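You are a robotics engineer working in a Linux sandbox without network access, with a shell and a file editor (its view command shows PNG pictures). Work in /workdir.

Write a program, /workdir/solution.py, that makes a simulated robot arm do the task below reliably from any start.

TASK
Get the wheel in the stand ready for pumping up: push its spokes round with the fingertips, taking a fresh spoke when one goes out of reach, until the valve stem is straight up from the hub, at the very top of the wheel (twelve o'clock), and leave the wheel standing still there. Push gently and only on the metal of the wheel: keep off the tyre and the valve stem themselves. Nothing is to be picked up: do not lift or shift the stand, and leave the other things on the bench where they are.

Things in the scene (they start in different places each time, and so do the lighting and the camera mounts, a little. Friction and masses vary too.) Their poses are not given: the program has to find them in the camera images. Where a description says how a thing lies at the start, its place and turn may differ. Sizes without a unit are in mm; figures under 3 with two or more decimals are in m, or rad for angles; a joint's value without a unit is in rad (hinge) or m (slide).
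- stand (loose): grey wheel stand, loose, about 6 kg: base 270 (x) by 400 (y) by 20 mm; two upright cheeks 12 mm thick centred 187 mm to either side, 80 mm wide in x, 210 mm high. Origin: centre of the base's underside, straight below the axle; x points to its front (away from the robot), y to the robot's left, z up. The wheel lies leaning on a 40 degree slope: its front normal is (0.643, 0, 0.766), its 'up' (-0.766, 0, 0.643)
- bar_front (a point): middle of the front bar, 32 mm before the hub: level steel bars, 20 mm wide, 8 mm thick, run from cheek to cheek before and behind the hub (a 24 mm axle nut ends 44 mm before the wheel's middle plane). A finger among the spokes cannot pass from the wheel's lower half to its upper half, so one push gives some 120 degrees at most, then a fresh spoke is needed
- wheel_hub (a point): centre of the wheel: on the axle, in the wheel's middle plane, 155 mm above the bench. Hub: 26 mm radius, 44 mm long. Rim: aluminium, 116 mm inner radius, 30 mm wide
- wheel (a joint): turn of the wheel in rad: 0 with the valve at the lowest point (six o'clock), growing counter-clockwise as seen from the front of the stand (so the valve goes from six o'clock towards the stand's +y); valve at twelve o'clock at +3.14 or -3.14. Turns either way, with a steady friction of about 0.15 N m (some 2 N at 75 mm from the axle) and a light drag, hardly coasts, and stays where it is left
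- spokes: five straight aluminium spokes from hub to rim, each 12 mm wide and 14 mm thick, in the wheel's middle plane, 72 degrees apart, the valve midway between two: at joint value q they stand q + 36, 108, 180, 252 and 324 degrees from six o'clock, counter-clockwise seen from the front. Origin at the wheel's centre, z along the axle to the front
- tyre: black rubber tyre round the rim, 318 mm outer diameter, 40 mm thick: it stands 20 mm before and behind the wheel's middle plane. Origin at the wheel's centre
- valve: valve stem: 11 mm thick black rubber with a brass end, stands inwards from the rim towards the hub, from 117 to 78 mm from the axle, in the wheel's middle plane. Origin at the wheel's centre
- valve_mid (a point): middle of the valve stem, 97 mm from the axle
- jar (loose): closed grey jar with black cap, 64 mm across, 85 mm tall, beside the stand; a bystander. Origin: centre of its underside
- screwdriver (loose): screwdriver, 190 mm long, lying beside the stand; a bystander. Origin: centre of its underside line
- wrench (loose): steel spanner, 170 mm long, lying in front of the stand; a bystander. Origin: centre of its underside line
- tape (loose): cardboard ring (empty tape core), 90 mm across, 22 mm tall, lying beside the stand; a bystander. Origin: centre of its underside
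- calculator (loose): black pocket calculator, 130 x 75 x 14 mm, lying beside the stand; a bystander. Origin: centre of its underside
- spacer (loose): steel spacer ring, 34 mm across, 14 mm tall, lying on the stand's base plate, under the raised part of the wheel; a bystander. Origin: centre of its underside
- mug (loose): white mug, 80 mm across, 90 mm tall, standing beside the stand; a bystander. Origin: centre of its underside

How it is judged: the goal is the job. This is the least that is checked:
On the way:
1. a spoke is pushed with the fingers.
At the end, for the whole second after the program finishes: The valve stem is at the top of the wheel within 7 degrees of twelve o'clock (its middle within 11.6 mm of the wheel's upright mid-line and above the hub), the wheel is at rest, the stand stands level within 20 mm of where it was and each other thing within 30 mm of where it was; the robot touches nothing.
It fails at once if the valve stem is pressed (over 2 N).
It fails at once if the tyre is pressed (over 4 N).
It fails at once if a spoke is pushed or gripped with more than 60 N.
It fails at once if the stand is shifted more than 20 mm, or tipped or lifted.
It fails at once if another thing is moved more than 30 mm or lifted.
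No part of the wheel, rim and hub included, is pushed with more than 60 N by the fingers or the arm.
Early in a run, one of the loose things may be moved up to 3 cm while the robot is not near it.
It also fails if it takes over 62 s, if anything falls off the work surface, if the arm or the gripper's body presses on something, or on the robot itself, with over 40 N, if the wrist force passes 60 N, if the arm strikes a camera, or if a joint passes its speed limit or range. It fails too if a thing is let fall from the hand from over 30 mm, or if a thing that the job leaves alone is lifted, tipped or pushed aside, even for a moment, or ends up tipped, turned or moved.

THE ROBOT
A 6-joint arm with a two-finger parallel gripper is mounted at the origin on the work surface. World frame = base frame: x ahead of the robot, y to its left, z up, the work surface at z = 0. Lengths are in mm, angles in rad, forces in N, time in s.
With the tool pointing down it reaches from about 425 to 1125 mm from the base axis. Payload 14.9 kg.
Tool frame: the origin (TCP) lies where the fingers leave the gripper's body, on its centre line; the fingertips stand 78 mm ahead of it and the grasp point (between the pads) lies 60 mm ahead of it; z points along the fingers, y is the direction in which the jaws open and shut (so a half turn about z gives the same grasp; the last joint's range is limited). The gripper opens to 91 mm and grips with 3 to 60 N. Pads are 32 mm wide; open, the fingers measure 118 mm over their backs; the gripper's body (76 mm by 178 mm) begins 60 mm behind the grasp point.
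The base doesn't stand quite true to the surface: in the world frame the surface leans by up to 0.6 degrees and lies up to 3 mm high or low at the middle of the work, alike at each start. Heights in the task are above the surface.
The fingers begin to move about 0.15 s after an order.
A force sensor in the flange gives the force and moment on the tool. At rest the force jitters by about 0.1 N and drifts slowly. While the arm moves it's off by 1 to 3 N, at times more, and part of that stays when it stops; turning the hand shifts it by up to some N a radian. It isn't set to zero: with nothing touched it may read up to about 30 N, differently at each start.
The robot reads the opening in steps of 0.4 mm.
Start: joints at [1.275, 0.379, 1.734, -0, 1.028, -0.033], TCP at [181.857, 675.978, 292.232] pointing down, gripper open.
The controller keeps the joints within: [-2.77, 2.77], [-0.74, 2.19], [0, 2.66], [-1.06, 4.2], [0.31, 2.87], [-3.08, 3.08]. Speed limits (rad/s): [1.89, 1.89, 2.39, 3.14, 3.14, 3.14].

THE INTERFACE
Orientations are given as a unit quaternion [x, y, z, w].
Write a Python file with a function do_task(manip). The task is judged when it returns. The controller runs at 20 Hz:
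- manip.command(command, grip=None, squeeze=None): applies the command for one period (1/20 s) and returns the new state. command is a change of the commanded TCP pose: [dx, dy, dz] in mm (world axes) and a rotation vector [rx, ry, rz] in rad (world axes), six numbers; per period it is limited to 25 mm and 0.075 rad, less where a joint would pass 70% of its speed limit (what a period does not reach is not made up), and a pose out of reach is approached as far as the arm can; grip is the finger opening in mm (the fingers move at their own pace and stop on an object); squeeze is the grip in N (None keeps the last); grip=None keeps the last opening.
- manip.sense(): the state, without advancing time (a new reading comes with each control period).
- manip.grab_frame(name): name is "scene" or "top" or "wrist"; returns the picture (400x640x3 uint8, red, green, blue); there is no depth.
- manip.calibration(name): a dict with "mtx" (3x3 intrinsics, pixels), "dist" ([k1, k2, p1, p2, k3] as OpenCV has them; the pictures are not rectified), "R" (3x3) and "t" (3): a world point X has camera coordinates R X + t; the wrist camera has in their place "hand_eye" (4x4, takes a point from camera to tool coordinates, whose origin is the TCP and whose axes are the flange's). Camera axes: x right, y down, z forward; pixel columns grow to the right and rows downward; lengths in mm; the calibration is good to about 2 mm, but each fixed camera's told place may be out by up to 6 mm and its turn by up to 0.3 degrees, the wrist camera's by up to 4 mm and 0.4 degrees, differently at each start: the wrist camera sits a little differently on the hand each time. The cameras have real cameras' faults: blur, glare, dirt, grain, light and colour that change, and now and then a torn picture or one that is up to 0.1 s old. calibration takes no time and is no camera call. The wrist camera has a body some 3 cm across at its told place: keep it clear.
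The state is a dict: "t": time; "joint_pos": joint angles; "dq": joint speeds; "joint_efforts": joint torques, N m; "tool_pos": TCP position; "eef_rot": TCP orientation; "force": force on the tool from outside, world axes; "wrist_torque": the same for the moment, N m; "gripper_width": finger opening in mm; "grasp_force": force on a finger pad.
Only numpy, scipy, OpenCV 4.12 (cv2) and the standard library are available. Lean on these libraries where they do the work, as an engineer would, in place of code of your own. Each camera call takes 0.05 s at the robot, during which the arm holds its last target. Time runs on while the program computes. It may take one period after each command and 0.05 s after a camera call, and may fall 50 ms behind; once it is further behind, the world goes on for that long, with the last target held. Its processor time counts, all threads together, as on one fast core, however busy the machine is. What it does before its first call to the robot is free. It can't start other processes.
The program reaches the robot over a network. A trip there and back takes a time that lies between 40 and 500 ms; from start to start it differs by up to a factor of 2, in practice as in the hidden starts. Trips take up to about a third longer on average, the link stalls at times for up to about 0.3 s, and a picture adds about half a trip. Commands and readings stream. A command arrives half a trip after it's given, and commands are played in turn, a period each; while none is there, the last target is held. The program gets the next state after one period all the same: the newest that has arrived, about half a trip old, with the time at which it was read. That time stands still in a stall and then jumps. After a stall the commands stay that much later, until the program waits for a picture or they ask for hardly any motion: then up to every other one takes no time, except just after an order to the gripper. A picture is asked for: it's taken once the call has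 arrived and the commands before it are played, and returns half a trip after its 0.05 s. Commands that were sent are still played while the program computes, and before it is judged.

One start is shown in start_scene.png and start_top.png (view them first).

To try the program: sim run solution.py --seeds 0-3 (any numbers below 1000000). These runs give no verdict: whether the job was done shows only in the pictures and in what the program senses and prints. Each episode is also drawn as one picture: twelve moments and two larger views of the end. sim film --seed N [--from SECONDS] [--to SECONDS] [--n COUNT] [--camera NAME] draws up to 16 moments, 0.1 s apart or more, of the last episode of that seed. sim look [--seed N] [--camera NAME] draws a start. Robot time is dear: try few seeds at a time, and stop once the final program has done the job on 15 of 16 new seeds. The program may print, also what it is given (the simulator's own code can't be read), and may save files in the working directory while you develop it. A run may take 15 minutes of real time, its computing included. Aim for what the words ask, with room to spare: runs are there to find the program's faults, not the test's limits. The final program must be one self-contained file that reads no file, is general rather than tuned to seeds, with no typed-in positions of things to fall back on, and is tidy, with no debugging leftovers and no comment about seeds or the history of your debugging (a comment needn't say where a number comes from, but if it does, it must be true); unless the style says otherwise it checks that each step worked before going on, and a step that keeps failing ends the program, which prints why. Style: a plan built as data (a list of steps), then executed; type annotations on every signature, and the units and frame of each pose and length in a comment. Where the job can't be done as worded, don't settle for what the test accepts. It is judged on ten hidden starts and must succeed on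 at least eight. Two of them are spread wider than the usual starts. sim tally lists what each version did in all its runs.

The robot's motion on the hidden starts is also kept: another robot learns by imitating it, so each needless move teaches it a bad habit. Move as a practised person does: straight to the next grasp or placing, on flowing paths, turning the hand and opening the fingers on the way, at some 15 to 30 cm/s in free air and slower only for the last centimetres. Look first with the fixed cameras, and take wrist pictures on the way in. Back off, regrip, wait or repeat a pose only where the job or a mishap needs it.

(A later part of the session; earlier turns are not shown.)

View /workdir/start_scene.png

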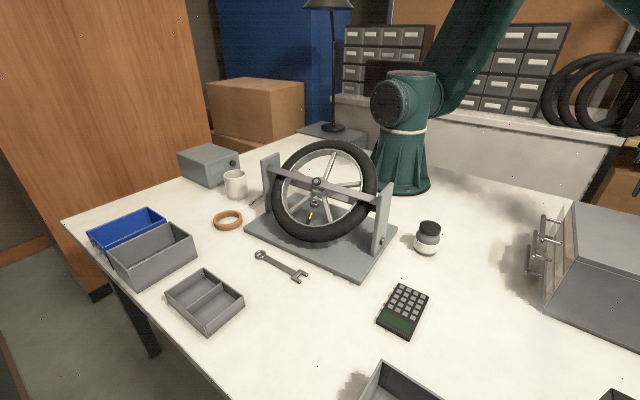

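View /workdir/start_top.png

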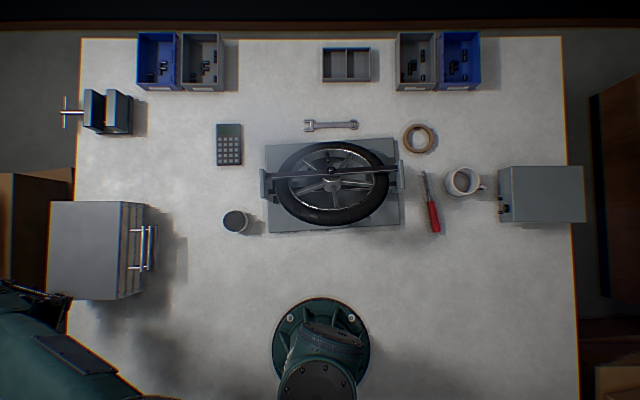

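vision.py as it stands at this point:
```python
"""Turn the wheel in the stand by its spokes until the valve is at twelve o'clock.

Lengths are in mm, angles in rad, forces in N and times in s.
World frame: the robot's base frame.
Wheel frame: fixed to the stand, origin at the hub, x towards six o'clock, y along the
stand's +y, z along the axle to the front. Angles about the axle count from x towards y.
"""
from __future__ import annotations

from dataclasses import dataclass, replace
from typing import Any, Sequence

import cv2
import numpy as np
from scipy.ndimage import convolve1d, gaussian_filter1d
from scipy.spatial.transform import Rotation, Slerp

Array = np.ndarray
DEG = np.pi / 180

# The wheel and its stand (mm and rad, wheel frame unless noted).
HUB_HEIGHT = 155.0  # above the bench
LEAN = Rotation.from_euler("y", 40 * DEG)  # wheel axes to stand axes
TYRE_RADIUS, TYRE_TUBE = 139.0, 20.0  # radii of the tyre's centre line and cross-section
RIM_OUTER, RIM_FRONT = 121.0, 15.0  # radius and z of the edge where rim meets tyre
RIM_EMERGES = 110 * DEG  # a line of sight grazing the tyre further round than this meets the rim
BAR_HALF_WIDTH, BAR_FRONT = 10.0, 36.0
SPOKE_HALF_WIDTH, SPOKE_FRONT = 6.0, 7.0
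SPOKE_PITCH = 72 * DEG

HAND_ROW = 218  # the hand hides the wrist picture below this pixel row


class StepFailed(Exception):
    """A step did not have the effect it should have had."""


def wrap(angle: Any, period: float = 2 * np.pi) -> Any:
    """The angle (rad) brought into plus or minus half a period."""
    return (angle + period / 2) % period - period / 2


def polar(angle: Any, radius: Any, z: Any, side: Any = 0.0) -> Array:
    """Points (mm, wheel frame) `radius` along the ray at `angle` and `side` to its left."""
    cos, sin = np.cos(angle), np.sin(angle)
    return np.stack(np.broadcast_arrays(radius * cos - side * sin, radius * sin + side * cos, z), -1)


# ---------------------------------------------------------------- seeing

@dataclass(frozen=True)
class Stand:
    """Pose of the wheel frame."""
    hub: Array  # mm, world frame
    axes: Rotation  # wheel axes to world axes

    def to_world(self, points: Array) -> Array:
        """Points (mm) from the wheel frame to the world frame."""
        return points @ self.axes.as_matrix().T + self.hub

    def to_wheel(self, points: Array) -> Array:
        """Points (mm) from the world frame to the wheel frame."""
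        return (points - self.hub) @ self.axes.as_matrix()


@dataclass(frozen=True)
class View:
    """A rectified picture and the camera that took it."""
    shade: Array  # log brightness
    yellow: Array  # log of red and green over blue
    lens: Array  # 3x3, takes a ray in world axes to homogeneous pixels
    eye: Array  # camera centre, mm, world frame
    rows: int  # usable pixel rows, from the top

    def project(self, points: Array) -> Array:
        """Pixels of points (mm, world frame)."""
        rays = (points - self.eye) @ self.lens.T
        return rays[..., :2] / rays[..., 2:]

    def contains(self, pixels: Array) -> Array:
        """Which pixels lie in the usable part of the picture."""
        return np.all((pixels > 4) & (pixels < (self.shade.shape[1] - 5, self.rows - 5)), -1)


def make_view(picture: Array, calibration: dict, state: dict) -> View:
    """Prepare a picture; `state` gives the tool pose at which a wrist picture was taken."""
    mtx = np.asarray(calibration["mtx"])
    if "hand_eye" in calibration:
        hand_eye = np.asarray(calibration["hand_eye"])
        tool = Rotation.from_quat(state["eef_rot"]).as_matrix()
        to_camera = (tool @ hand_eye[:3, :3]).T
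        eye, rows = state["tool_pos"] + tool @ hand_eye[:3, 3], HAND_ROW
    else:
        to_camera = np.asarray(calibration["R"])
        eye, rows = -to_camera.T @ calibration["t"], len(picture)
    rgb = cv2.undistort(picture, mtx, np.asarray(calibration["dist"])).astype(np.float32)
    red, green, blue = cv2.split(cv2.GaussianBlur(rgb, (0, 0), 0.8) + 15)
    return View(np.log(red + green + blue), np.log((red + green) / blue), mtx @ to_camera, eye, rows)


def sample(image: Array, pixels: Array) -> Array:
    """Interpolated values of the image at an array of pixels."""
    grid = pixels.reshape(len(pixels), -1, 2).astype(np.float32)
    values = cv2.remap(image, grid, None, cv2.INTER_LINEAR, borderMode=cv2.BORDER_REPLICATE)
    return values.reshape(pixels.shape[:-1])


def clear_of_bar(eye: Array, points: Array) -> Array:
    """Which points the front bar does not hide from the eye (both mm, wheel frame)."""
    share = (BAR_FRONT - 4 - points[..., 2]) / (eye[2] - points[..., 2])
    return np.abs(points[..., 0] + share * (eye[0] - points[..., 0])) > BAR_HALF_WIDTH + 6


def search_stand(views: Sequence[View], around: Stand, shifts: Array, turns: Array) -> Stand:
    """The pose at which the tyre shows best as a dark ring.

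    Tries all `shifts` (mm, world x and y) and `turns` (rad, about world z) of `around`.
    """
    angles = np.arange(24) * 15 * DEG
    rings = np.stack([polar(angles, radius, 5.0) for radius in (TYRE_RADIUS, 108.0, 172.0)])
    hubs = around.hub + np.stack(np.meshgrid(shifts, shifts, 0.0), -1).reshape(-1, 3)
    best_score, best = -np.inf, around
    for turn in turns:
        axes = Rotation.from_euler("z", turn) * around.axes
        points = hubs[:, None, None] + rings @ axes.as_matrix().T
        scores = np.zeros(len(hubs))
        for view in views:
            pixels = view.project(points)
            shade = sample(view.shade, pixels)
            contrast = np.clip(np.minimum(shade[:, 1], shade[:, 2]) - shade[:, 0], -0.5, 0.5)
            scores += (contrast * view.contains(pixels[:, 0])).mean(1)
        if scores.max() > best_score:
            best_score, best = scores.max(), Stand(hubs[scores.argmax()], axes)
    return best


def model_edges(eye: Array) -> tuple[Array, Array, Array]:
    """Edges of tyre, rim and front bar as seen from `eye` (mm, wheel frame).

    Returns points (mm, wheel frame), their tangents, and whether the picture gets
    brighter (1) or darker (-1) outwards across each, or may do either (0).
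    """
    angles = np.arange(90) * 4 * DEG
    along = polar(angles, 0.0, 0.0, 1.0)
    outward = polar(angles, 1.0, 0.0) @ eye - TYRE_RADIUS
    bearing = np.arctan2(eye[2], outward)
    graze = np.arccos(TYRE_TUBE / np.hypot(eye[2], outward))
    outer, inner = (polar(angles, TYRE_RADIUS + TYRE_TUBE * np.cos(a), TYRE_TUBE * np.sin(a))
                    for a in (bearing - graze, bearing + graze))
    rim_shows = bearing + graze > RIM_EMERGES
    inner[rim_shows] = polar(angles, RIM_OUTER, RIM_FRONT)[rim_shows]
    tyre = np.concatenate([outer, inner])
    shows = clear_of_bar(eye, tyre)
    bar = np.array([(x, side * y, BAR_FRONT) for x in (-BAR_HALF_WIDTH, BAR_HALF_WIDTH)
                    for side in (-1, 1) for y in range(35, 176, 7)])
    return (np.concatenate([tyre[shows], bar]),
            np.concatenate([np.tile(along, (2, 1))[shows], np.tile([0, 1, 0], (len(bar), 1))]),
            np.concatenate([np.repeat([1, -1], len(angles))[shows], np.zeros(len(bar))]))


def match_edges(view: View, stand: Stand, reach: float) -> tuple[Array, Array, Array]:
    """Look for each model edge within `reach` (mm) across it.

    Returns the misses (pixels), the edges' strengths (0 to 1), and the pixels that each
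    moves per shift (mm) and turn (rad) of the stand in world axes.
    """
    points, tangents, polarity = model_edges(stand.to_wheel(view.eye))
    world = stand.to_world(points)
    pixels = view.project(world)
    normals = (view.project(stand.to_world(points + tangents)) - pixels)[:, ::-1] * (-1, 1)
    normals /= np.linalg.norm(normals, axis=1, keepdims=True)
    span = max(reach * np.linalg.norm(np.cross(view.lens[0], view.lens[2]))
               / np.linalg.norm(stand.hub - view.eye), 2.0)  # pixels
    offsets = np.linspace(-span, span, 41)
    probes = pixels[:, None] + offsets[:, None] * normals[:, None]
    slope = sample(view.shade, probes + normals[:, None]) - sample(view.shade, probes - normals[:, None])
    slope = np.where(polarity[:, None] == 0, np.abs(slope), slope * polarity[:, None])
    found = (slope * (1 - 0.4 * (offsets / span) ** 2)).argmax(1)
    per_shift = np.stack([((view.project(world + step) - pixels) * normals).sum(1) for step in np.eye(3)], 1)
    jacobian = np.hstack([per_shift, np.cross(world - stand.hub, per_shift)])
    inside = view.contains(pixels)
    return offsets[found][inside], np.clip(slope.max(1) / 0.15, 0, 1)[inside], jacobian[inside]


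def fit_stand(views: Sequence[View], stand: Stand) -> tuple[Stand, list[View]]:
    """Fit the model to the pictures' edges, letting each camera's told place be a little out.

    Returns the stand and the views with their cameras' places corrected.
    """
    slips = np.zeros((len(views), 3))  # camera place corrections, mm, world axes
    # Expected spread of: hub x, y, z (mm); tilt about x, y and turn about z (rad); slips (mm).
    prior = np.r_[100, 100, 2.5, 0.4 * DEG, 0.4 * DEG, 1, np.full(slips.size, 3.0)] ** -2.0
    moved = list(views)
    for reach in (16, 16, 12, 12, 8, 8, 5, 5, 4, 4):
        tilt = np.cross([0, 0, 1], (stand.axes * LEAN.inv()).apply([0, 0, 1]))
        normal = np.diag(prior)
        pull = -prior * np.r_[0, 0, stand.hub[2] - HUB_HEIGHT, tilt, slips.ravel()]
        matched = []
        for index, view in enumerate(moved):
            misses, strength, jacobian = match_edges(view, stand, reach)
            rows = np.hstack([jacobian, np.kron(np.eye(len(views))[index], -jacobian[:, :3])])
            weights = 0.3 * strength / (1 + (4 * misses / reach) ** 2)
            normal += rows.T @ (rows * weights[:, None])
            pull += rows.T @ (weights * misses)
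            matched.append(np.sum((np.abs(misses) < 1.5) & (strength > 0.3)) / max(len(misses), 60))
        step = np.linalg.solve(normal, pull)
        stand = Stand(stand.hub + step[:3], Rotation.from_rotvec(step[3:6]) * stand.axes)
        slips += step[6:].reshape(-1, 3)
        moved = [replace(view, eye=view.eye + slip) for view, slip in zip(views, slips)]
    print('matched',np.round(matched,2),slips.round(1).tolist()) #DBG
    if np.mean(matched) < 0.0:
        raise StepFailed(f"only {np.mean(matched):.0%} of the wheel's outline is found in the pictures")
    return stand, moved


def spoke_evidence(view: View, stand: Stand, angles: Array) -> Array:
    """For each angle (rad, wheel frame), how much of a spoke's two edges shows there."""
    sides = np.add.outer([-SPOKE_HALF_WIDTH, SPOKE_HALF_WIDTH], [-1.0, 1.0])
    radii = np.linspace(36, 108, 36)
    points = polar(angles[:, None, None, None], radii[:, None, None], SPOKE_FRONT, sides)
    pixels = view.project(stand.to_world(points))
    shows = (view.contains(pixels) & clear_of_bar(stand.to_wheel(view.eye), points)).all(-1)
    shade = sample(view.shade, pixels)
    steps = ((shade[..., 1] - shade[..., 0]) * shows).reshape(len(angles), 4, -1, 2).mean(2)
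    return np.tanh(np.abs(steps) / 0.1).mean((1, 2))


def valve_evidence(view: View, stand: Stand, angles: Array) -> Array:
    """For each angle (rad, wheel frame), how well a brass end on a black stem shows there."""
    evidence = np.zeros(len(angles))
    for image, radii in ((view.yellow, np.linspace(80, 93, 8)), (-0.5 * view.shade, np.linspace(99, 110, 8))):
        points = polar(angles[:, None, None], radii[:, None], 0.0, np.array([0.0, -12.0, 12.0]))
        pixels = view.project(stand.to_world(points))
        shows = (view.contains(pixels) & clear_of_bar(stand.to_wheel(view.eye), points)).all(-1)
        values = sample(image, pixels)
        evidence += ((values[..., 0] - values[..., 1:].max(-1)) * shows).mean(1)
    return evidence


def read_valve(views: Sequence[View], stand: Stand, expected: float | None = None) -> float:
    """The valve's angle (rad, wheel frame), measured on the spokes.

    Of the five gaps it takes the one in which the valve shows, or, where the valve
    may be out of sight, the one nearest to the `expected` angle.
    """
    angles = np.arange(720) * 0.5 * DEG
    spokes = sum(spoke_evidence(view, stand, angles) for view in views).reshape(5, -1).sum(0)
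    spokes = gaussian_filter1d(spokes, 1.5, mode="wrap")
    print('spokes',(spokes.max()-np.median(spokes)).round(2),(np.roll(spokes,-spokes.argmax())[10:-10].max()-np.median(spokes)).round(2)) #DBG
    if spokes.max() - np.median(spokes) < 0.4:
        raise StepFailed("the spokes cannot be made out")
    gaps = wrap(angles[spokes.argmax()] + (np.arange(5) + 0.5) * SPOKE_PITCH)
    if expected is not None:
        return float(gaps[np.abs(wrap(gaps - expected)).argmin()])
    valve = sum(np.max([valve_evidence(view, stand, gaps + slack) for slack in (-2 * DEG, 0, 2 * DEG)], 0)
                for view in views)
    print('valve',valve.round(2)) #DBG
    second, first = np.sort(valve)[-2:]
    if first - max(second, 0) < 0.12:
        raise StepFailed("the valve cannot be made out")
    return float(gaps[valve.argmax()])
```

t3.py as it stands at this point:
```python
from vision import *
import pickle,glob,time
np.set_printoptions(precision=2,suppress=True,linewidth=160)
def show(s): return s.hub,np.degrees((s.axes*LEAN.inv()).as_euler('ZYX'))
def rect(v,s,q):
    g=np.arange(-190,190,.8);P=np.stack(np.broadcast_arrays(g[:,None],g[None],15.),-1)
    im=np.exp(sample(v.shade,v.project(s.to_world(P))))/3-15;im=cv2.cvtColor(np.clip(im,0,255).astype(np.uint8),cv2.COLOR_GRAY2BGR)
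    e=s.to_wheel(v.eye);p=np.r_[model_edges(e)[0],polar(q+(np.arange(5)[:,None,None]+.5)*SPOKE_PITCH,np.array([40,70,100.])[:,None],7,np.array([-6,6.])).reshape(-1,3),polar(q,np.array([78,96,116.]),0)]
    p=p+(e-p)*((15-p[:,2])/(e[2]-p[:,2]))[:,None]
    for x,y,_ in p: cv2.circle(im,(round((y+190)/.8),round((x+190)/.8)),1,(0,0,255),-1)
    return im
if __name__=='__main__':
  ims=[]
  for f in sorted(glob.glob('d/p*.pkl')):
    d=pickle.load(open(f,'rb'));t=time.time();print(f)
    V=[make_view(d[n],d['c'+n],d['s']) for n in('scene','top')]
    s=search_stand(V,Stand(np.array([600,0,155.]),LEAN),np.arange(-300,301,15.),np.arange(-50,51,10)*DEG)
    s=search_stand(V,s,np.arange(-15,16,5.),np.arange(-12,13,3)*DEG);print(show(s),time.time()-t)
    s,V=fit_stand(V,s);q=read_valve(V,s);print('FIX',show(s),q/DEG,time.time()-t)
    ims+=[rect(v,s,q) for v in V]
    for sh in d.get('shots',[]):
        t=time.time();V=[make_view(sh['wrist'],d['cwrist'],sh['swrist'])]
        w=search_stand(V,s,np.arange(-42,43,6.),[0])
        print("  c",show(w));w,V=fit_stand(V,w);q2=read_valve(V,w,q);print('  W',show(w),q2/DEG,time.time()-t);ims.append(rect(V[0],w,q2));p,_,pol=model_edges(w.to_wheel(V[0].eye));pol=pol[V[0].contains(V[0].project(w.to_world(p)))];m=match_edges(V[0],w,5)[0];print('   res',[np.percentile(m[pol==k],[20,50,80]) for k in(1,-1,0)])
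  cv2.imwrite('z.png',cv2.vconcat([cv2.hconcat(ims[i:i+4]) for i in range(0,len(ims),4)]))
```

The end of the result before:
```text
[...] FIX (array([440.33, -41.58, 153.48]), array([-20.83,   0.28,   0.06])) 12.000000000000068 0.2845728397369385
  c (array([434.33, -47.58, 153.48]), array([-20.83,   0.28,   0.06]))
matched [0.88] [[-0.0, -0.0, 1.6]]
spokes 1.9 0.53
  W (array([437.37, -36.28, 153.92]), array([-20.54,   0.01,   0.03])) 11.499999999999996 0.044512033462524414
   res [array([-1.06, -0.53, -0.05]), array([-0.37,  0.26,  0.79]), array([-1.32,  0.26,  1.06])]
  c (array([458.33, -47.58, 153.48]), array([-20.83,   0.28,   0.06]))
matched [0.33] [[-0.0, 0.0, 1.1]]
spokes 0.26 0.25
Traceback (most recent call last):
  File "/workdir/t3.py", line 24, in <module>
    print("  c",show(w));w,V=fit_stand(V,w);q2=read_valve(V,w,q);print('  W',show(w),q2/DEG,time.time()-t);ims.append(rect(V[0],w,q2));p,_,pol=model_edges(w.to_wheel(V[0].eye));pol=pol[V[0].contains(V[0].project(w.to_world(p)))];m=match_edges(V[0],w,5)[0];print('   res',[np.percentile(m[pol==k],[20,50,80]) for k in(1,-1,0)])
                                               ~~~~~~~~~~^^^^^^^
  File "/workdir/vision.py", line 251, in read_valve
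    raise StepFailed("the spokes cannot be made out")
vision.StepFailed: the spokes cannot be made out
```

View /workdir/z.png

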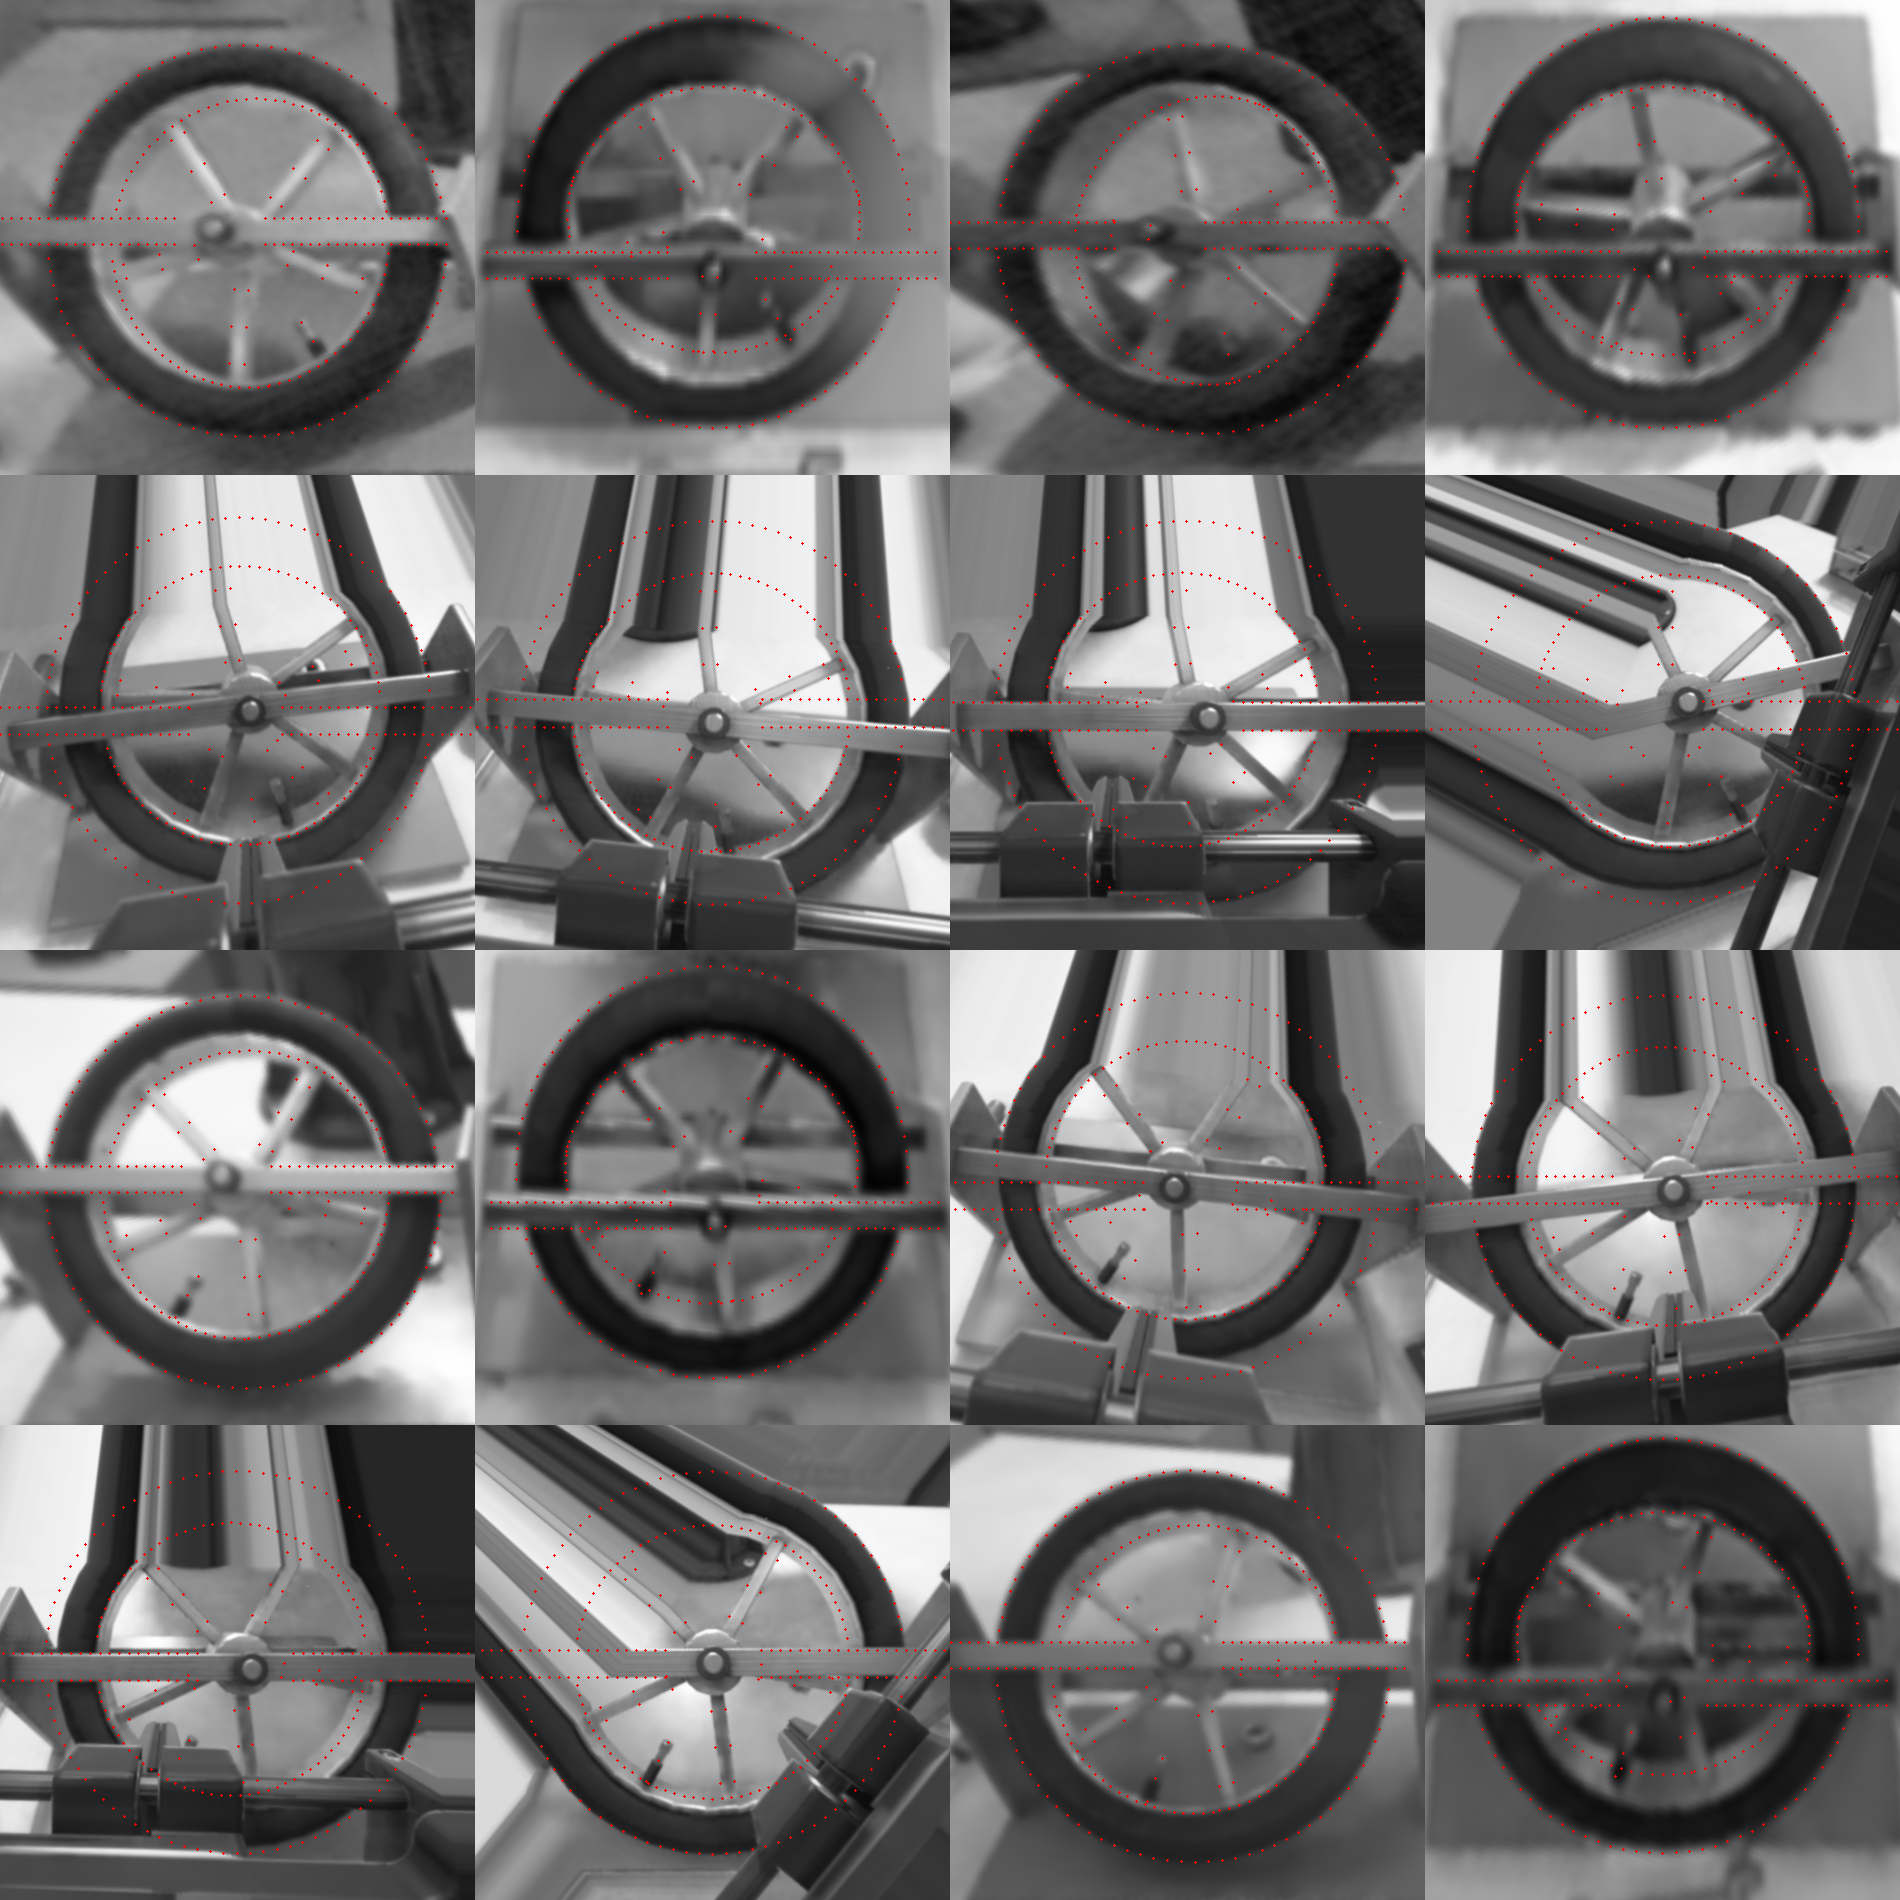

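```bash
cd /workdir; python3 - <<'E'
s=open('vision.py').read()
a=s.index('def search_stand');b=s.index('def model_edges')
s=s[:a]+'''def level_grid(centre: Array, reach: float, step: float) -> Array:
    """Points (mm, world frame) of a level square grid out to `reach` around `centre`."""
    shifts = np.arange(-reach, reach + 1, step)
    return centre + np.stack(np.meshgrid(shifts, shifts, 0.0), -1).reshape(-1, 3)


def search_bench(views: Sequence[View]) -> Stand:
    """The pose, of all the arm can work at, in which the tyre shows best as a dark ring."""
    angles = np.arange(20) * 18 * DEG
    rings = np.stack([polar(angles, radius, 5.0) for radius in (TYRE_RADIUS, 108.0, 172.0)])
    hubs = level_grid(WORKSPACE_CENTRE, WORKSPACE_REACH, 16.0)
    candidates = []
    for turn in np.arange(-48, 49, 12) * DEG:
        axes = Rotation.from_euler("z", turn) * LEAN
        points = hubs[:, None, None] + rings @ axes.as_matrix().T
        shades = [sample(view.shade, view.project(points)) for view in views]
        scores = sum(np.clip(shade[:, 1:].min(1) - shade[:, 0], -0.5, 0.5).mean(1) for shade in shades)
        candidates.append((scores.max(), Stand(hubs[scores.argmax()], axes)))
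    return max(candidates, key=itemgetter(0))[1]


'''+s[b:]
a=s.index('def match_edges');b=s.index('def fit_stand')
s=s[:a]+'''def project_edges(view: View, stand: Stand) -> tuple[Array, Array, Array]:
    """The model's edge points (mm, world frame), their unit normals in the picture and polarities."""
    points, tangents, polarity = model_edges(stand.to_wheel(view.eye))
    world = stand.to_world(points)
    normals = (view.project(stand.to_world(points + tangents)) - view.project(world))[:, ::-1] * (-1, 1)
    return world, normals / np.linalg.norm(normals, axis=1, keepdims=True), polarity


def edge_contrast(view: View, pixels: Array, across: Array, polarity: Array) -> Array:
    """Step in log brightness from `across` (pixels) before each pixel to as far beyond it."""
    step = sample(view.shade, pixels + across) - sample(view.shade, pixels - across)
    return np.where(polarity == 0, np.abs(step), step * polarity)


def search_nearby(views: Sequence[View], guess: Stand) -> Stand:
    """The pose within 40 mm and 12 degrees of the guess at which most model edges show."""
    hubs = level_grid(guess.hub, 40.0, 5.0)
    candidates = []
    for turn in np.arange(-12, 13, 3) * DEG:
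        axes = Rotation.from_euler("z", turn) * guess.axes
        scores = np.zeros(len(hubs))
        for view in views:
            world, normals, polarity = (part[::2] for part in project_edges(view, Stand(guess.hub, axes)))
            pixels = view.project(world + (hubs - guess.hub)[:, None])
            contrast = edge_contrast(view, pixels, 4.0 * view.scale(guess.hub) * normals, polarity)
            inside = view.contains(pixels)
            scores += (np.tanh(contrast / 0.4) * inside).sum(1) / np.maximum(inside.sum(1), 30)
        candidates.append((scores.max(), Stand(hubs[scores.argmax()], axes)))
    return max(candidates, key=itemgetter(0))[1]


def match_edges(view: View, stand: Stand, reach: float) -> tuple[Array, Array, Array]:
    """Look for each model edge within `reach` (mm) across it.

    Returns the misses (pixels), the edges' strengths (0 to 1), and the pixels that each
    moves per shift (mm) and turn (rad) of the stand in world axes.
    """
    world, normals, polarity = project_edges(view, stand)
    pixels = view.project(world)
    shares = np.linspace(-1, 1, 41)
    offsets = shares * max(reach * view.scale(stand.hub), 2.0)
    contrast = edge_contrast(view, pixels + offsets[:, None, None] * normals, normals, polarity)
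    found = (contrast * (1 - 0.4 * shares[:, None] ** 2)).argmax(0)
    per_shift = np.stack([((view.project(world + step) - pixels) * normals).sum(1) for step in np.eye(3)], 1)
    jacobian = np.hstack([per_shift, np.cross(world - stand.hub, per_shift)])
    inside = view.contains(pixels)
    return offsets[found][inside], np.clip(contrast.max(0) / 0.15, 0, 1)[inside], jacobian[inside]


'''+s[b:]
s=s.replace('''    def contains(self''','''    def scale(self, point: Array) -> float:
        """Pixels per mm at a point (mm, world frame)."""
        focal_length = np.linalg.norm(np.cross(self.lens[0], self.lens[2]))
        return float(focal_length / np.linalg.norm(point - self.eye))

    def contains(self''')
s=s.replace('(16, 16, 12, 12, 8, 8, 5, 5, 4, 4)','(10, 10, 8, 8, 6, 5, 4, 4)')
s=s.replace('from typing','from operator import itemgetter\nfrom typing')
s=s.replace('HAND_ROW = ','WORKSPACE_CENTRE = np.array([550.0, 0.0, HUB_HEIGHT])  # mm, world frame\nWORKSPACE_REACH = 304.0  # mm: the hub is sought this far to each side of that centre\nHAND_ROW = ',1)
s=s.replace("(np.abs(misses) < 1.5)","(np.abs(misses) < 1 + view.scale(stand.hub))")
s=s.replace("rays = (points - self.eye) @ self.lens.T","rays = ((points - self.eye).reshape(-1, 3) @ self.lens.T).reshape(points.shape)")
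open('vision.py','w').write(s)
s=open('t3.py').read()
a=s.index("    s=search_stand(V,Stand");b=s.index("    s,V=fit_stand")
s=s[:a]+"    s=search_nearby(V,search_bench(V));print(show(s),time.time()-t)\n"+s[b:]
s=s.replace("w=search_stand(V,s,np.arange(-42,43,6.),[0])","a=np.random.rand()*7;w=search_nearby(V,Stand(s.hub+polar(a,30.,0.),Rotation.from_euler('z',np.random.uniform(-.1,.1))*s.axes))")
open('t3.py','w').write(s)
E
rm z.png; OMP_NUM_THREADS=1 python3 t3.py
```

```text
d/p14922.pkl
(array([492., -64., 155.]), array([0., 0., 0.])) 0.17085981369018555
matched [0.96 0.92] [[3.8, 0.8, -1.5], [-3.8, -0.8, 1.0]]
spokes 3.14 1.69
valve [-0.01 -0.05 -0.02 -0.05  1.34]
FIX (array([490.66, -65.68, 155.32]), array([-0.24,  0.13,  0.27])) 32.500000000000014 0.23665308952331543
d/p41596.pkl
(array([443., -38., 155.]), array([-21.,   0.,   0.])) 0.17274141311645508
matched [0.86 0.96] [[-0.3, 3.0, -0.0], [0.3, -3.0, 2.2]]
spokes 2.17 1.83
valve [ 0.   -0.08 -0.02 -0.09  1.2 ]
FIX (array([440.34, -41.59, 153.48]), array([-20.85,   0.29,   0.06])) 12.000000000000068 0.23901605606079102
  c (array([439.94, -37.34, 153.48]), array([-19.73,   0.29,   0.06]))
matched [0.96] [[-0.0, -0.0, 1.6]]
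spokes 1.9 0.53
  W (array([437.35, -36.27, 153.9 ]), array([-20.52,   0.03,   0.02])) 11.499999999999996 0.06275653839111328
   res [array([-1.06, -0.53, -0.05]), array([-0.37,  0.4 ,  0.79]), array([-1.32,  0.26,  1.06])]
  c (array([439.13, -33.32, 153.48]), array([-19.6 ,   0.29,   0.06]))
matched [0.86] [[-0.0, 0.0, 0.9]]
spokes 2.18 0.59
  W (array([438.14, -36.73, 154.37]), array([-20.56,   0.03,   0.04])) 11.499999999999996 0.07695364952087402
   res [array([-1.37, -0.93, -0.62]), array([0.31, 0.62, 0.93]), array([-1.49,  0.  ,  1.24])]
  c (array([440.81, -39.66, 153.48]), array([-22.61,   0.29,   0.06]))
matched [0.97] [[-0.0, 0.0, 0.7]]
spokes 1.5 0.5
  W (array([438.81, -36.83, 154.53]), array([-20.62,  -0.03,   0.24])) 12.000000000000068 0.07837772369384766
   res [array([-1.96, -1.45, -1.09]), array([-0.15,  0.36,  0.51]), array([-1.09,  0.36,  1.09])]
  c (array([435.35, -40.98, 153.48]), array([-21.44,   0.29,   0.06]))
matched [0.82] [[0.0, 0.0, 1.8]]
spokes 1.48 0.64
  W (array([437.58, -37.88, 153.77]), array([-20.52,  -0.02,  -0.39])) 11.499999999999996 0.08097219467163086
   res [array([-1.12, -0.37,  0.15]), array([-3.36,  0.56,  2.17]), array([-0.37,  0.  ,  1.12])]
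d/p83993.pkl
(array([465.,  43., 155.]), array([3., 0., 0.])) 0.17731857299804688
matched [0.91 0.91] [[1.5, 2.3, -2.7], [-1.5, -2.3, 2.9]]
spokes 2.42 1.16
valve [-0.01  0.04 -0.09  0.19  1.67]
FIX (array([463.36,  43.15, 154.85]), array([5.15, 0.2 , 0.32])) -29.499999999999996 0.2506241798400879
  c (array([464.24,  43.34, 154.85]), array([4.31, 0.2 , 0.32]))
matched [0.84] [[-0.0, 0.0, 2.4]]
spokes 1.88 0.39
  W (array([465.23,  41.89, 153.3 ]), array([ 5.31, -0.04,  0.01])) -29.00000000000003 0.08642125129699707
   res [array([-1.59, -0.79, -0.53]), array([0.26, 0.53, 0.79]), array([-2.11,  0.26,  1.32])]
  c (array([467.45,  40.01, 154.85]), array([4.  , 0.2 , 0.32]))
matched [0.94] [[-0.0, -0.0, 2.1]]
spokes 2.11 0.5
  W (array([465.15,  41.62, 153.51]), array([ 5.64, -0.06,  0.01])) -29.00000000000003 0.07508039474487305
   res [array([-1.87, -1.25, -0.62]), array([0.31, 0.62, 0.93]), array([-0.93,  0.  ,  1.25])]
  c (array([468.6 ,  41.  , 154.85]), array([4.14, 0.2 , 0.32]))
matched [0.91] [[-0.0, 0.0, 1.8]]
spokes 1.23 0.4
  W (array([465.27,  41.79, 153.77]), array([ 5.26, -0.1 ,  0.08])) -27.99999999999999 0.08794331550598145
   res [array([-2.91, -2.55, -2.04]), array([-0.36,  0.  ,  0.73]), array([-1.09,  0.  ,  1.38])]
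  c (array([465.79,  37.57, 154.85]), array([5.56, 0.2 , 0.32]))
matched [0.88] [[-0.0, 0.0, 2.7]]
spokes 1.99 0.5
  W (array([465.31,  41.71, 153.1 ]), array([ 5.76, -0.1 , -0.01])) -29.499999999999996 0.08479452133178711
   res [array([-1.88, -1.13, -0.6 ]), array([0.38, 0.75, 1.13]), array([-0.38, -0.38,  3.  ])]
d/p93076.pkl
(array([529.,  10., 155.]), array([ 9.,  0., -0.])) 0.168074369430542
matched [0.98 0.94] [[-2.9, 5.5, 2.6], [2.9, -5.5, 2.1]]
spokes 2.19 1.18
valve [-0.03 -0.16  0.04 -0.03  1.54]
FIX (array([528.99,   5.78, 151.74]), array([11.15,  0.23,  0.26])) -19.500000000000007 0.2316584587097168
```

```bash
cd /workdir; python3 - <<'E'
s=open('vision.py').read()
s=s.replace('np.mean(matched) < 0.0','np.mean(matched) < 0.55')
s=s.replace("np.log((red + green) / blue), mtx @ to_camera, eye, rows)","np.log(np.minimum(red, green) / blue),\n                mtx @ to_camera, eye, rows)").replace("# log of red and green over blue","# log of the lesser of red and green over blue")
a=s.index("    Of the five gaps it takes");b=s.index('    angles = np.arange(720)')
s=s[:a]+'''    Of the five gaps it takes the one in which the valve shows. Given an `expected`
    angle, it takes the gap nearest to that unless the valve plainly shows in another.
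    """
'''+s[b:]
s=s.replace('''    if expected is not None:
        return float(gaps[np.abs(wrap(gaps - expected)).argmin()])
''','')
s=s.replace('''    second, first = np.sort(valve)[-2:]
    if first - max(second, 0) < 0.12:
''','''    if expected is not None:
        valve[np.abs(wrap(gaps - expected)).argmin()] += 0.35
    elif valve.max() - max(np.sort(valve)[-2], 0) < 0.12:
''')
s=s.replace('''
WORKSPACE_CENTRE =''','''
# Where the closed fingertips work (mm and rad, wheel frame).
FINGER_LENGTH = 78.0  # from the TCP along tool z
PUSH_RADIUS, PUSH_Z = 84.0, -12.0  # among the spokes, clear of hub and rim
HOP_Z = 28.0  # clear of the spokes
LOOK_RADIUS, LOOK_Z = 76.0, 115.0  # the wrist camera looks down the axle
SWING_LIMIT = 62 * DEG  # either side of six o'clock; the front bar lies beyond
SPOKE_LEAD = 13.5 * DEG  # how far a pushed spoke runs ahead of the fingertips
RUN_UP = 10 * DEG  # free play behind the spoke as the fingers go in
TOLERANCE = 3 * DEG  # of the valve about twelve o'clock

# Motion (s, mm/s, rad/s and N).
PERIOD = 0.05
TRAVEL_SPEED, NEAR_SPEED, WORK_SPEED, FINISH_SPEED = 280.0, 200.0, 100.0, 50.0
TURN_SPEED = 1.42
BUMP_FORCE = 15.0
ATTEMPTS = 3

WORKSPACE_CENTRE =''',1)
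s+='''

# ---------------------------------------------------------------- moving

def flow(waypoints: Array, durations: Array, blend: float) -> Array:
    """One sample a period along the waypoints, with start, corners and stop eased over `blend` (s)."""
    arrivals = np.r_[0, np.cumsum(durations)]
    times = np.arange(-blend / 2 + PERIOD, arrivals[-1] + blend / 2 + PERIOD, PERIOD)
    samples = np.stack([np.interp(times, arrivals, column) for column in waypoints.T], 1)
    window = np.hanning(2 * round(blend / PERIOD / 2) + 1)
    return convolve1d(samples, window / window.sum(), axis=0, mode="nearest")


def tool_pose(stand: Stand, tips: Array) -> tuple[Array, Rotation]:
    """TCP pose (mm, world frame) for fingertips at (angle, radius, z) (rad, mm, wheel frame).

    The fingers point down the axle, with their backs to the spokes and the camera over the hub.
    """
    angle, radius, z = tips
    return (stand.to_world(polar(angle, radius, z + FINGER_LENGTH)),
            stand.axes * Rotation.from_euler("ZY", [angle, np.pi]))


def travel_path(position: Array, rotation: Rotation, stand: Stand, tips: Array) -> list[tuple[Array, Rotation]]:
    """TCP poses (mm, world frame) of one arc from the given pose, over the stand's side, to `tips`."""
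    goal, goal_rotation = tool_pose(stand, tips)
    bend = 0.35 * position + 0.65 * goal + TRAVEL_BULGE
    shares = np.linspace(0, 1, 40)[:, None]
    curve = (1 - shares) ** 2 * position + 2 * shares * (1 - shares) * bend + shares ** 2 * goal
    durations = np.linalg.norm(np.diff(curve, axis=0), axis=1) / TRAVEL_SPEED
    samples = flow(np.hstack([curve, shares]), durations, 0.8)
    turn = Slerp([0, 1], Rotation.concatenate([rotation, goal_rotation]))
    return list(zip(samples[:, :3], turn(np.clip(samples[:, 3], 0, 1))))


class Job:
    """The robot, and what is known of the wheel."""

    stand: Stand
    valve: float  # rad, wheel frame

    def __init__(self, manip: Any) -> None:
        self.manip = manip
        state = manip.sense()
        self.position = np.array(state["tool_pos"])  # commanded TCP, mm, world frame
        self.rotation = Rotation.from_quat(state["eef_rot"])  # commanded, tool to world axes
        self.tips: Array | None = None  # (angle, radius, z) in rad, mm, wheel frame, once at the wheel
        self.lead = SPOKE_LEAD  # rad

    def follow(self, poses: Iterable[tuple[Array, Rotation]]) -> None:
        """Command one TCP pose (mm, world frame) a period, fingers shut; stop at a lasting force."""
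        state = self.manip.sense()
        rest_force, last_read, bumps = np.array(state["force"]), state["t"], 0
        for position, rotation in poses:
            change = np.r_[position - self.position, (rotation * self.rotation.inv()).as_rotvec()]
            state = self.manip.command(change, grip=0.0, squeeze=30.0)
            self.position, self.rotation = position, rotation
            if state["t"] > last_read:
                last_read = state["t"]
                bumps = bumps + 1 if np.linalg.norm(state["force"] - rest_force) > BUMP_FORCE else 0
            if bumps >= 3:
                raise StepFailed("the hand ran into something")

    def sweep(self, legs: Sequence[tuple[float, float, float, float]]) -> None:
        """Move the fingertips through legs of (angle, radius, z, speed): rad, mm, mm/s, wheel frame."""
        waypoints = np.vstack([self.tips, np.array(legs)[:, :3]])
        turn, spread, rise = np.diff(waypoints, axis=0).T
        lengths = np.linalg.norm([turn * PUSH_RADIUS, spread, rise], axis=0)
        durations = np.maximum(lengths / np.array(legs)[:, 3], np.abs(turn) / TURN_SPEED)

        def poses() -> Iterable[tuple[Array, Rotation]]:
            for tips in flow(waypoints, durations, 0.4):
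                self.tips = tips
                yield tool_pose(self.stand, tips)

        self.follow(poses())

    def view(self, camera: str) -> View:
        """Take a picture, with the arm at rest where it was sent."""
        picture = self.manip.grab_frame(camera)
        state = self.manip.sense()
        if np.linalg.norm(state["tool_pos"] - self.position) > 4.0:
            raise StepFailed("the arm is not where it was sent")
        return make_view(picture, self.manip.calibration(camera), state)

    def look_from_afar(self) -> tuple[Stand, float]:
        """The stand and the valve's angle (rad, wheel frame) as the fixed cameras see them."""
        views = [self.view("scene"), self.view("top")]
        stand, views = fit_stand(views, search_nearby(views, search_bench(views)))
        return stand, read_valve(views, stand)

    def look_from_wrist(self) -> tuple[Stand, float]:
        """The stand and the valve's angle (rad, wheel frame) as the wrist camera sees them."""
        views = [self.view("wrist")]
        stand, views = fit_stand(views, search_nearby(views, self.stand))
        return stand, read_valve(views, stand, self.valve)


def retried(look: Callable[[], tuple[Stand, float]]) -> tuple[Stand, float]:
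    """The result of a look, taken again if its pictures were of no use."""
    for _ in range(ATTEMPTS - 1):
        try:
            return look()
        except StepFailed as failure:
            print(f"Looking again: {failure}.")
    return look()


# ---------------------------------------------------------------- the plan

@dataclass(frozen=True)
class Approach:
    """Travel to the wheel and stop in front of the place where the fingers will go in."""
    angle: float  # rad, wheel frame

    def run(self, job: Job) -> None:
        tips = np.array([self.angle, LOOK_RADIUS, LOOK_Z])
        job.follow(travel_path(job.position, job.rotation, job.stand, tips))
        job.tips = tips


@dataclass(frozen=True)
class Locate:
    """Refine the stand's pose with the wrist camera and check the valve's angle."""
    valve: float  # rad, wheel frame: where it should be
    tolerance: float  # rad

    def run(self, job: Job) -> None:
        seen, job.valve = retried(job.look_from_wrist)
        # A small difference is camera error and is shared out; a large one means the stand was moved.
        difference = job.stand.hub - seen.hub  # mm, world axes
        job.stand = Stand(seen.hub + 0.35 * difference, seen.axes) if np.linalg.norm(difference) < 10 else seen
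        miss = wrap(job.valve - self.valve)
        if abs(miss) > self.tolerance:
            raise StepFailed(f"the valve is {miss / DEG:+.1f} degrees from where it should be")


@dataclass(frozen=True)
class Push:
    """Put the fingertips in behind a spoke and push it round the wheel's lower half."""
    direction: int  # 1 is counter-clockwise seen from the front
    spoke: int  # counted back from the valve; 0 is the one that follows it
    valve: float  # rad, wheel frame: where the push is to leave it

    def contact(self, valve: float, lead: float) -> float:
        """Angle of the fingertips on the spoke, with the valve at `valve` (rad, wheel frame)."""
        return wrap(valve - self.direction * ((self.spoke + 0.5) * SPOKE_PITCH + lead))

    def entry(self, valve: float, lead: float) -> float:
        """Angle at which the fingertips go in, with the valve at `valve` (rad, wheel frame)."""
        return np.clip(self.contact(valve, lead + RUN_UP), -SWING_LIMIT, SWING_LIMIT)

    def run(self, job: Job) -> None:
        entry = self.entry(job.valve, job.lead)
        end = np.clip(self.contact(self.valve, job.lead), -SWING_LIMIT, SWING_LIMIT)
        angle, radius, z = job.tips
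        lift = [(angle, radius, HOP_Z, WORK_SPEED)] if z < HOP_Z else []
        job.sweep(lift + [(entry, PUSH_RADIUS, HOP_Z, NEAR_SPEED),
                          (entry, PUSH_RADIUS, PUSH_Z, WORK_SPEED),
                          (end - self.direction * 6 * DEG, PUSH_RADIUS, PUSH_Z, WORK_SPEED),
                          (end, PUSH_RADIUS, PUSH_Z, FINISH_SPEED)])
        job.valve = self.valve


@dataclass(frozen=True)
class Gauge:
    """With the fingers still on the spoke, check a push and learn from it for the next."""
    push: Push

    def run(self, job: Job) -> None:
        _, job.valve = retried(job.look_from_wrist)
        excess = self.push.direction * wrap(job.valve - self.push.valve)
        if abs(excess) > 8 * DEG:
            raise StepFailed(f"the push left the wheel {excess / DEG:+.1f} degrees from its aim")
        job.lead += excess


@dataclass(frozen=True)
class Withdraw:
    """Ease off the spoke and draw the fingers out along the axle."""

    def run(self, job: Job) -> None:
        angle, radius, z = job.tips
        angle -= np.sign(angle) * 2 * DEG
        lift = [(angle, radius, HOP_Z, WORK_SPEED)] if z < HOP_Z else []
        job.sweep(lift + [(angle, LOOK_RADIUS, LOOK_Z, NEAR_SPEED)])


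Step = Approach | Locate | Push | Gauge | Withdraw


def build_plan(valve: float, at_wheel: bool) -> list[Step]:
    """The steps that bring the valve from `valve` (rad, wheel frame) to the top the shorter way.

    The fingers only go in behind spokes that follow the valve, so never into the valve's gap.
    """
    direction = 1 if valve >= 0 else -1
    if abs(valve) < 75 * DEG:
        halfway = Push(direction, 0, direction * np.pi / 2)
        pushes = [halfway, Gauge(halfway), Push(direction, 1, np.pi)]
    else:
        pushes = [Push(direction, 1 if abs(valve) < 150 * DEG else 2, np.pi)]
    way_in = [] if at_wheel else [Approach(pushes[0].entry(valve, SPOKE_LEAD)), Locate(valve, 5 * DEG)]
    return way_in + pushes + [Withdraw(), Locate(np.pi, TOLERANCE)]


def recover(job: Job) -> None:
    """After a failed step, get clear of the wheel and see how it stands."""
    if job.tips[2] < LOOK_Z - 1:
        for step in (Withdraw(), Locate(job.valve, np.pi)):
            step.run(job)


def do_task(manip: Any) -> None:
    """Find the wheel, then plan and carry out the pushes; plan afresh if a step fails."""
    job = Job(manip)
    try:
        job.stand, job.valve = retried(job.look_from_afar)
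        for attempt in range(1, ATTEMPTS + 1):
            try:
                for step in build_plan(job.valve, at_wheel=job.tips is not None):
                    step.run(job)
                break
            except StepFailed as failure:
                if job.tips is None:
                    raise
                recover(job)
                if attempt == ATTEMPTS:
                    raise
                print(f"Planning again: {failure}.")
        print(f"Done: the valve is {wrap(job.valve - np.pi) / DEG:+.1f} degrees from twelve o'clock.")
    except StepFailed as failure:
        print(f"Giving up: {failure}.")
'''
s=s.replace("from typing import Any, Sequence","from typing import Any, Callable, Iterable, Sequence")
s=s.replace("TURN_SPEED = 1.42\n","TURN_SPEED = 1.42\nTRAVEL_BULGE = np.array([70.0, 0.0, 90.0])  # mm, world axes: bends the way in clear of the stand\n")
open('dev.py','w').write(s)
E
cat > build.py <<'E'
s=open('dev.py').read()
open('solution.py','w').write(''.join(l for l in s.splitlines(True) if '#DBG' not in l))
open('logged.py','w').write(s+'''
import pickle
_task=do_task;_retried=retried
def retried(look):
    s,q=_retried(look);print('LOOK',s.hub.round(1),np.degrees((s.axes*LEAN.inv()).as_euler('ZYX')).round(1),round(q/DEG,1));return s,q
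class Tap:
    def __init__(s,m): s.m=m;s.log=[];s.pics=[]
    def sense(s): return s.m.sense()
    def calibration(s,n): return s.m.calibration(n)
    def command(s,c,**k):
        st=s.m.command(c,**k);s.log.append((c,st));return st
    def grab_frame(s,n):
        p=s.m.grab_frame(n);s.pics.append((n,p,s.m.calibration(n),s.m.sense()));return p
def do_task(m):
    t=Tap(m);_task(t);t.grab_frame('scene')
    key=int(abs(m.calibration('scene')['t'][0])*1000)%100000
    print('key',key);pickle.dump((t.log,t.pics),open(f'd/r{key}.pkl','wb'))
''')
E
python3 build.py
cat > t5.py <<'E'
import solution as S
from solution import *
import itertools
np.set_printoptions(precision=2,suppress=True,linewidth=160)
p0=np.array([181.8,675.9,292.2]);R0=Rotation.from_quat([.131,.9914,0,0])
def ik(p,R):
    w=p-190.46*R.apply([0,0,1]);r=np.sqrt(w[0]**2+w[1]**2-23.3**2);q1=np.arctan2(w[1],w[0])-np.arctan2(23.3,r)
    z=w[2]-318.1;l1=550.8;l2=np.hypot(603.9,41.4);e=np.arccos((r*r+z*z-l1*l1-l2*l2)/2/l1/l2)
    q2=np.arctan2(r,z)-np.arctan2(l2*np.sin(e),l1+l2*np.cos(e));q3=e-np.arctan2(41.4,603.9)
    a=(Rotation.from_euler('ZY',[q1,q2+q3]).inv()*R*Rotation.from_euler('z',-np.pi/2)).as_euler('ZYZ')
    return np.r_[q1,q2,q3,a],w
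print(ik(p0,R0)[0])
G=np.array([[x,y,z] for x in(-17,17) for y in(-13,13) for z in range(0,79,6)]+[[x,y,z] for x in(-38,0,38) for y in range(-89,90,11) for z in(0,-40)]+[[95,y,-78] for y in(-15,20)],float)
def box(P,c,h): return np.linalg.norm(np.maximum(np.abs(P-c)-h,0),axis=1).min()
def clear(st,p,R):
    X=p+R.apply(G);W=st.to_wheel(X);B=LEAN.apply(W)+[0,0,155];B[:,1]=abs(B[:,1])
    return [(np.hypot(np.hypot(W[:,0],W[:,1])-139,W[:,2])-20).min(),box(B,[0,187,105],[40,6,105]),box(W,[0,0,32],[10,187,4]),box(X,[292,660,81],[130,170,82]),np.linalg.norm(ik(p,R)[1]-[1020,335,540])]
res=[];Q=[];V=[];res2=[]
for x,y,yaw in itertools.product((400,500,600),(-140,0,140),(-38,0,38)):
    st=Stand(np.array([x,y,155.]),Rotation.from_euler('z',yaw*DEG)*LEAN)
    for a in(-60,0,60):
        P=travel_path(p0,R0,st,np.array([a*DEG,LOOK_RADIUS,LOOK_Z]))
        q=np.array([ik(*p)[0] for p in P]);Q+=list(q);V.append(np.abs(np.diff(q,axis=0)).max(0)*20)
        res.append(np.r_[np.min([clear(st,*p) for p in P[::2]],0),x,y,yaw,a,len(P)/20])
    for a in range(-62,63,31):
        p=tool_pose(st,[a*DEG,PUSH_RADIUS,PUSH_Z]);Q.append(ik(*p)[0]);res2.append(clear(st,*p))
res=np.array(res)
for i,n in enumerate('tyre cheek bar cabinet cam'.split()): print(n,res[res[:,i].argmin()])
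print(np.min(Q,0),np.max(Q,0),np.max(V,0),np.min(res2,0))
E
python3 t5.py
```

```text
[ 1.27  0.38  1.73  0.    1.03 -0.03]
tyre [-14.02  81.36  28.85  51.2  375.01 600.   140.   -38.     0.     3.95]
cheek [ 57.42  16.04  40.3   51.2  322.13 600.     0.     0.     0.     4.1 ]
bar [ -10.88   64.18   24.14   51.2   482.85  600.   -140.    -38.      0.      4.75]
cabinet [   5.82   73.06   44.11   51.2   612.03  400.   -140.    -38.    -60.      4.45]
cam [103.53  64.08  79.43  51.2  213.74 600.   140.    38.   -60.     3.6 ]
[-0.6  -0.05  1.24 -0.52  0.96 -3.11] [ 1.27  0.79  2.19  0.48  1.81 -0.03] [0.67 0.41 0.5  0.55 0.51 1.6 ] [ 17.17  32.83   9.98 175.08 333.09]
```

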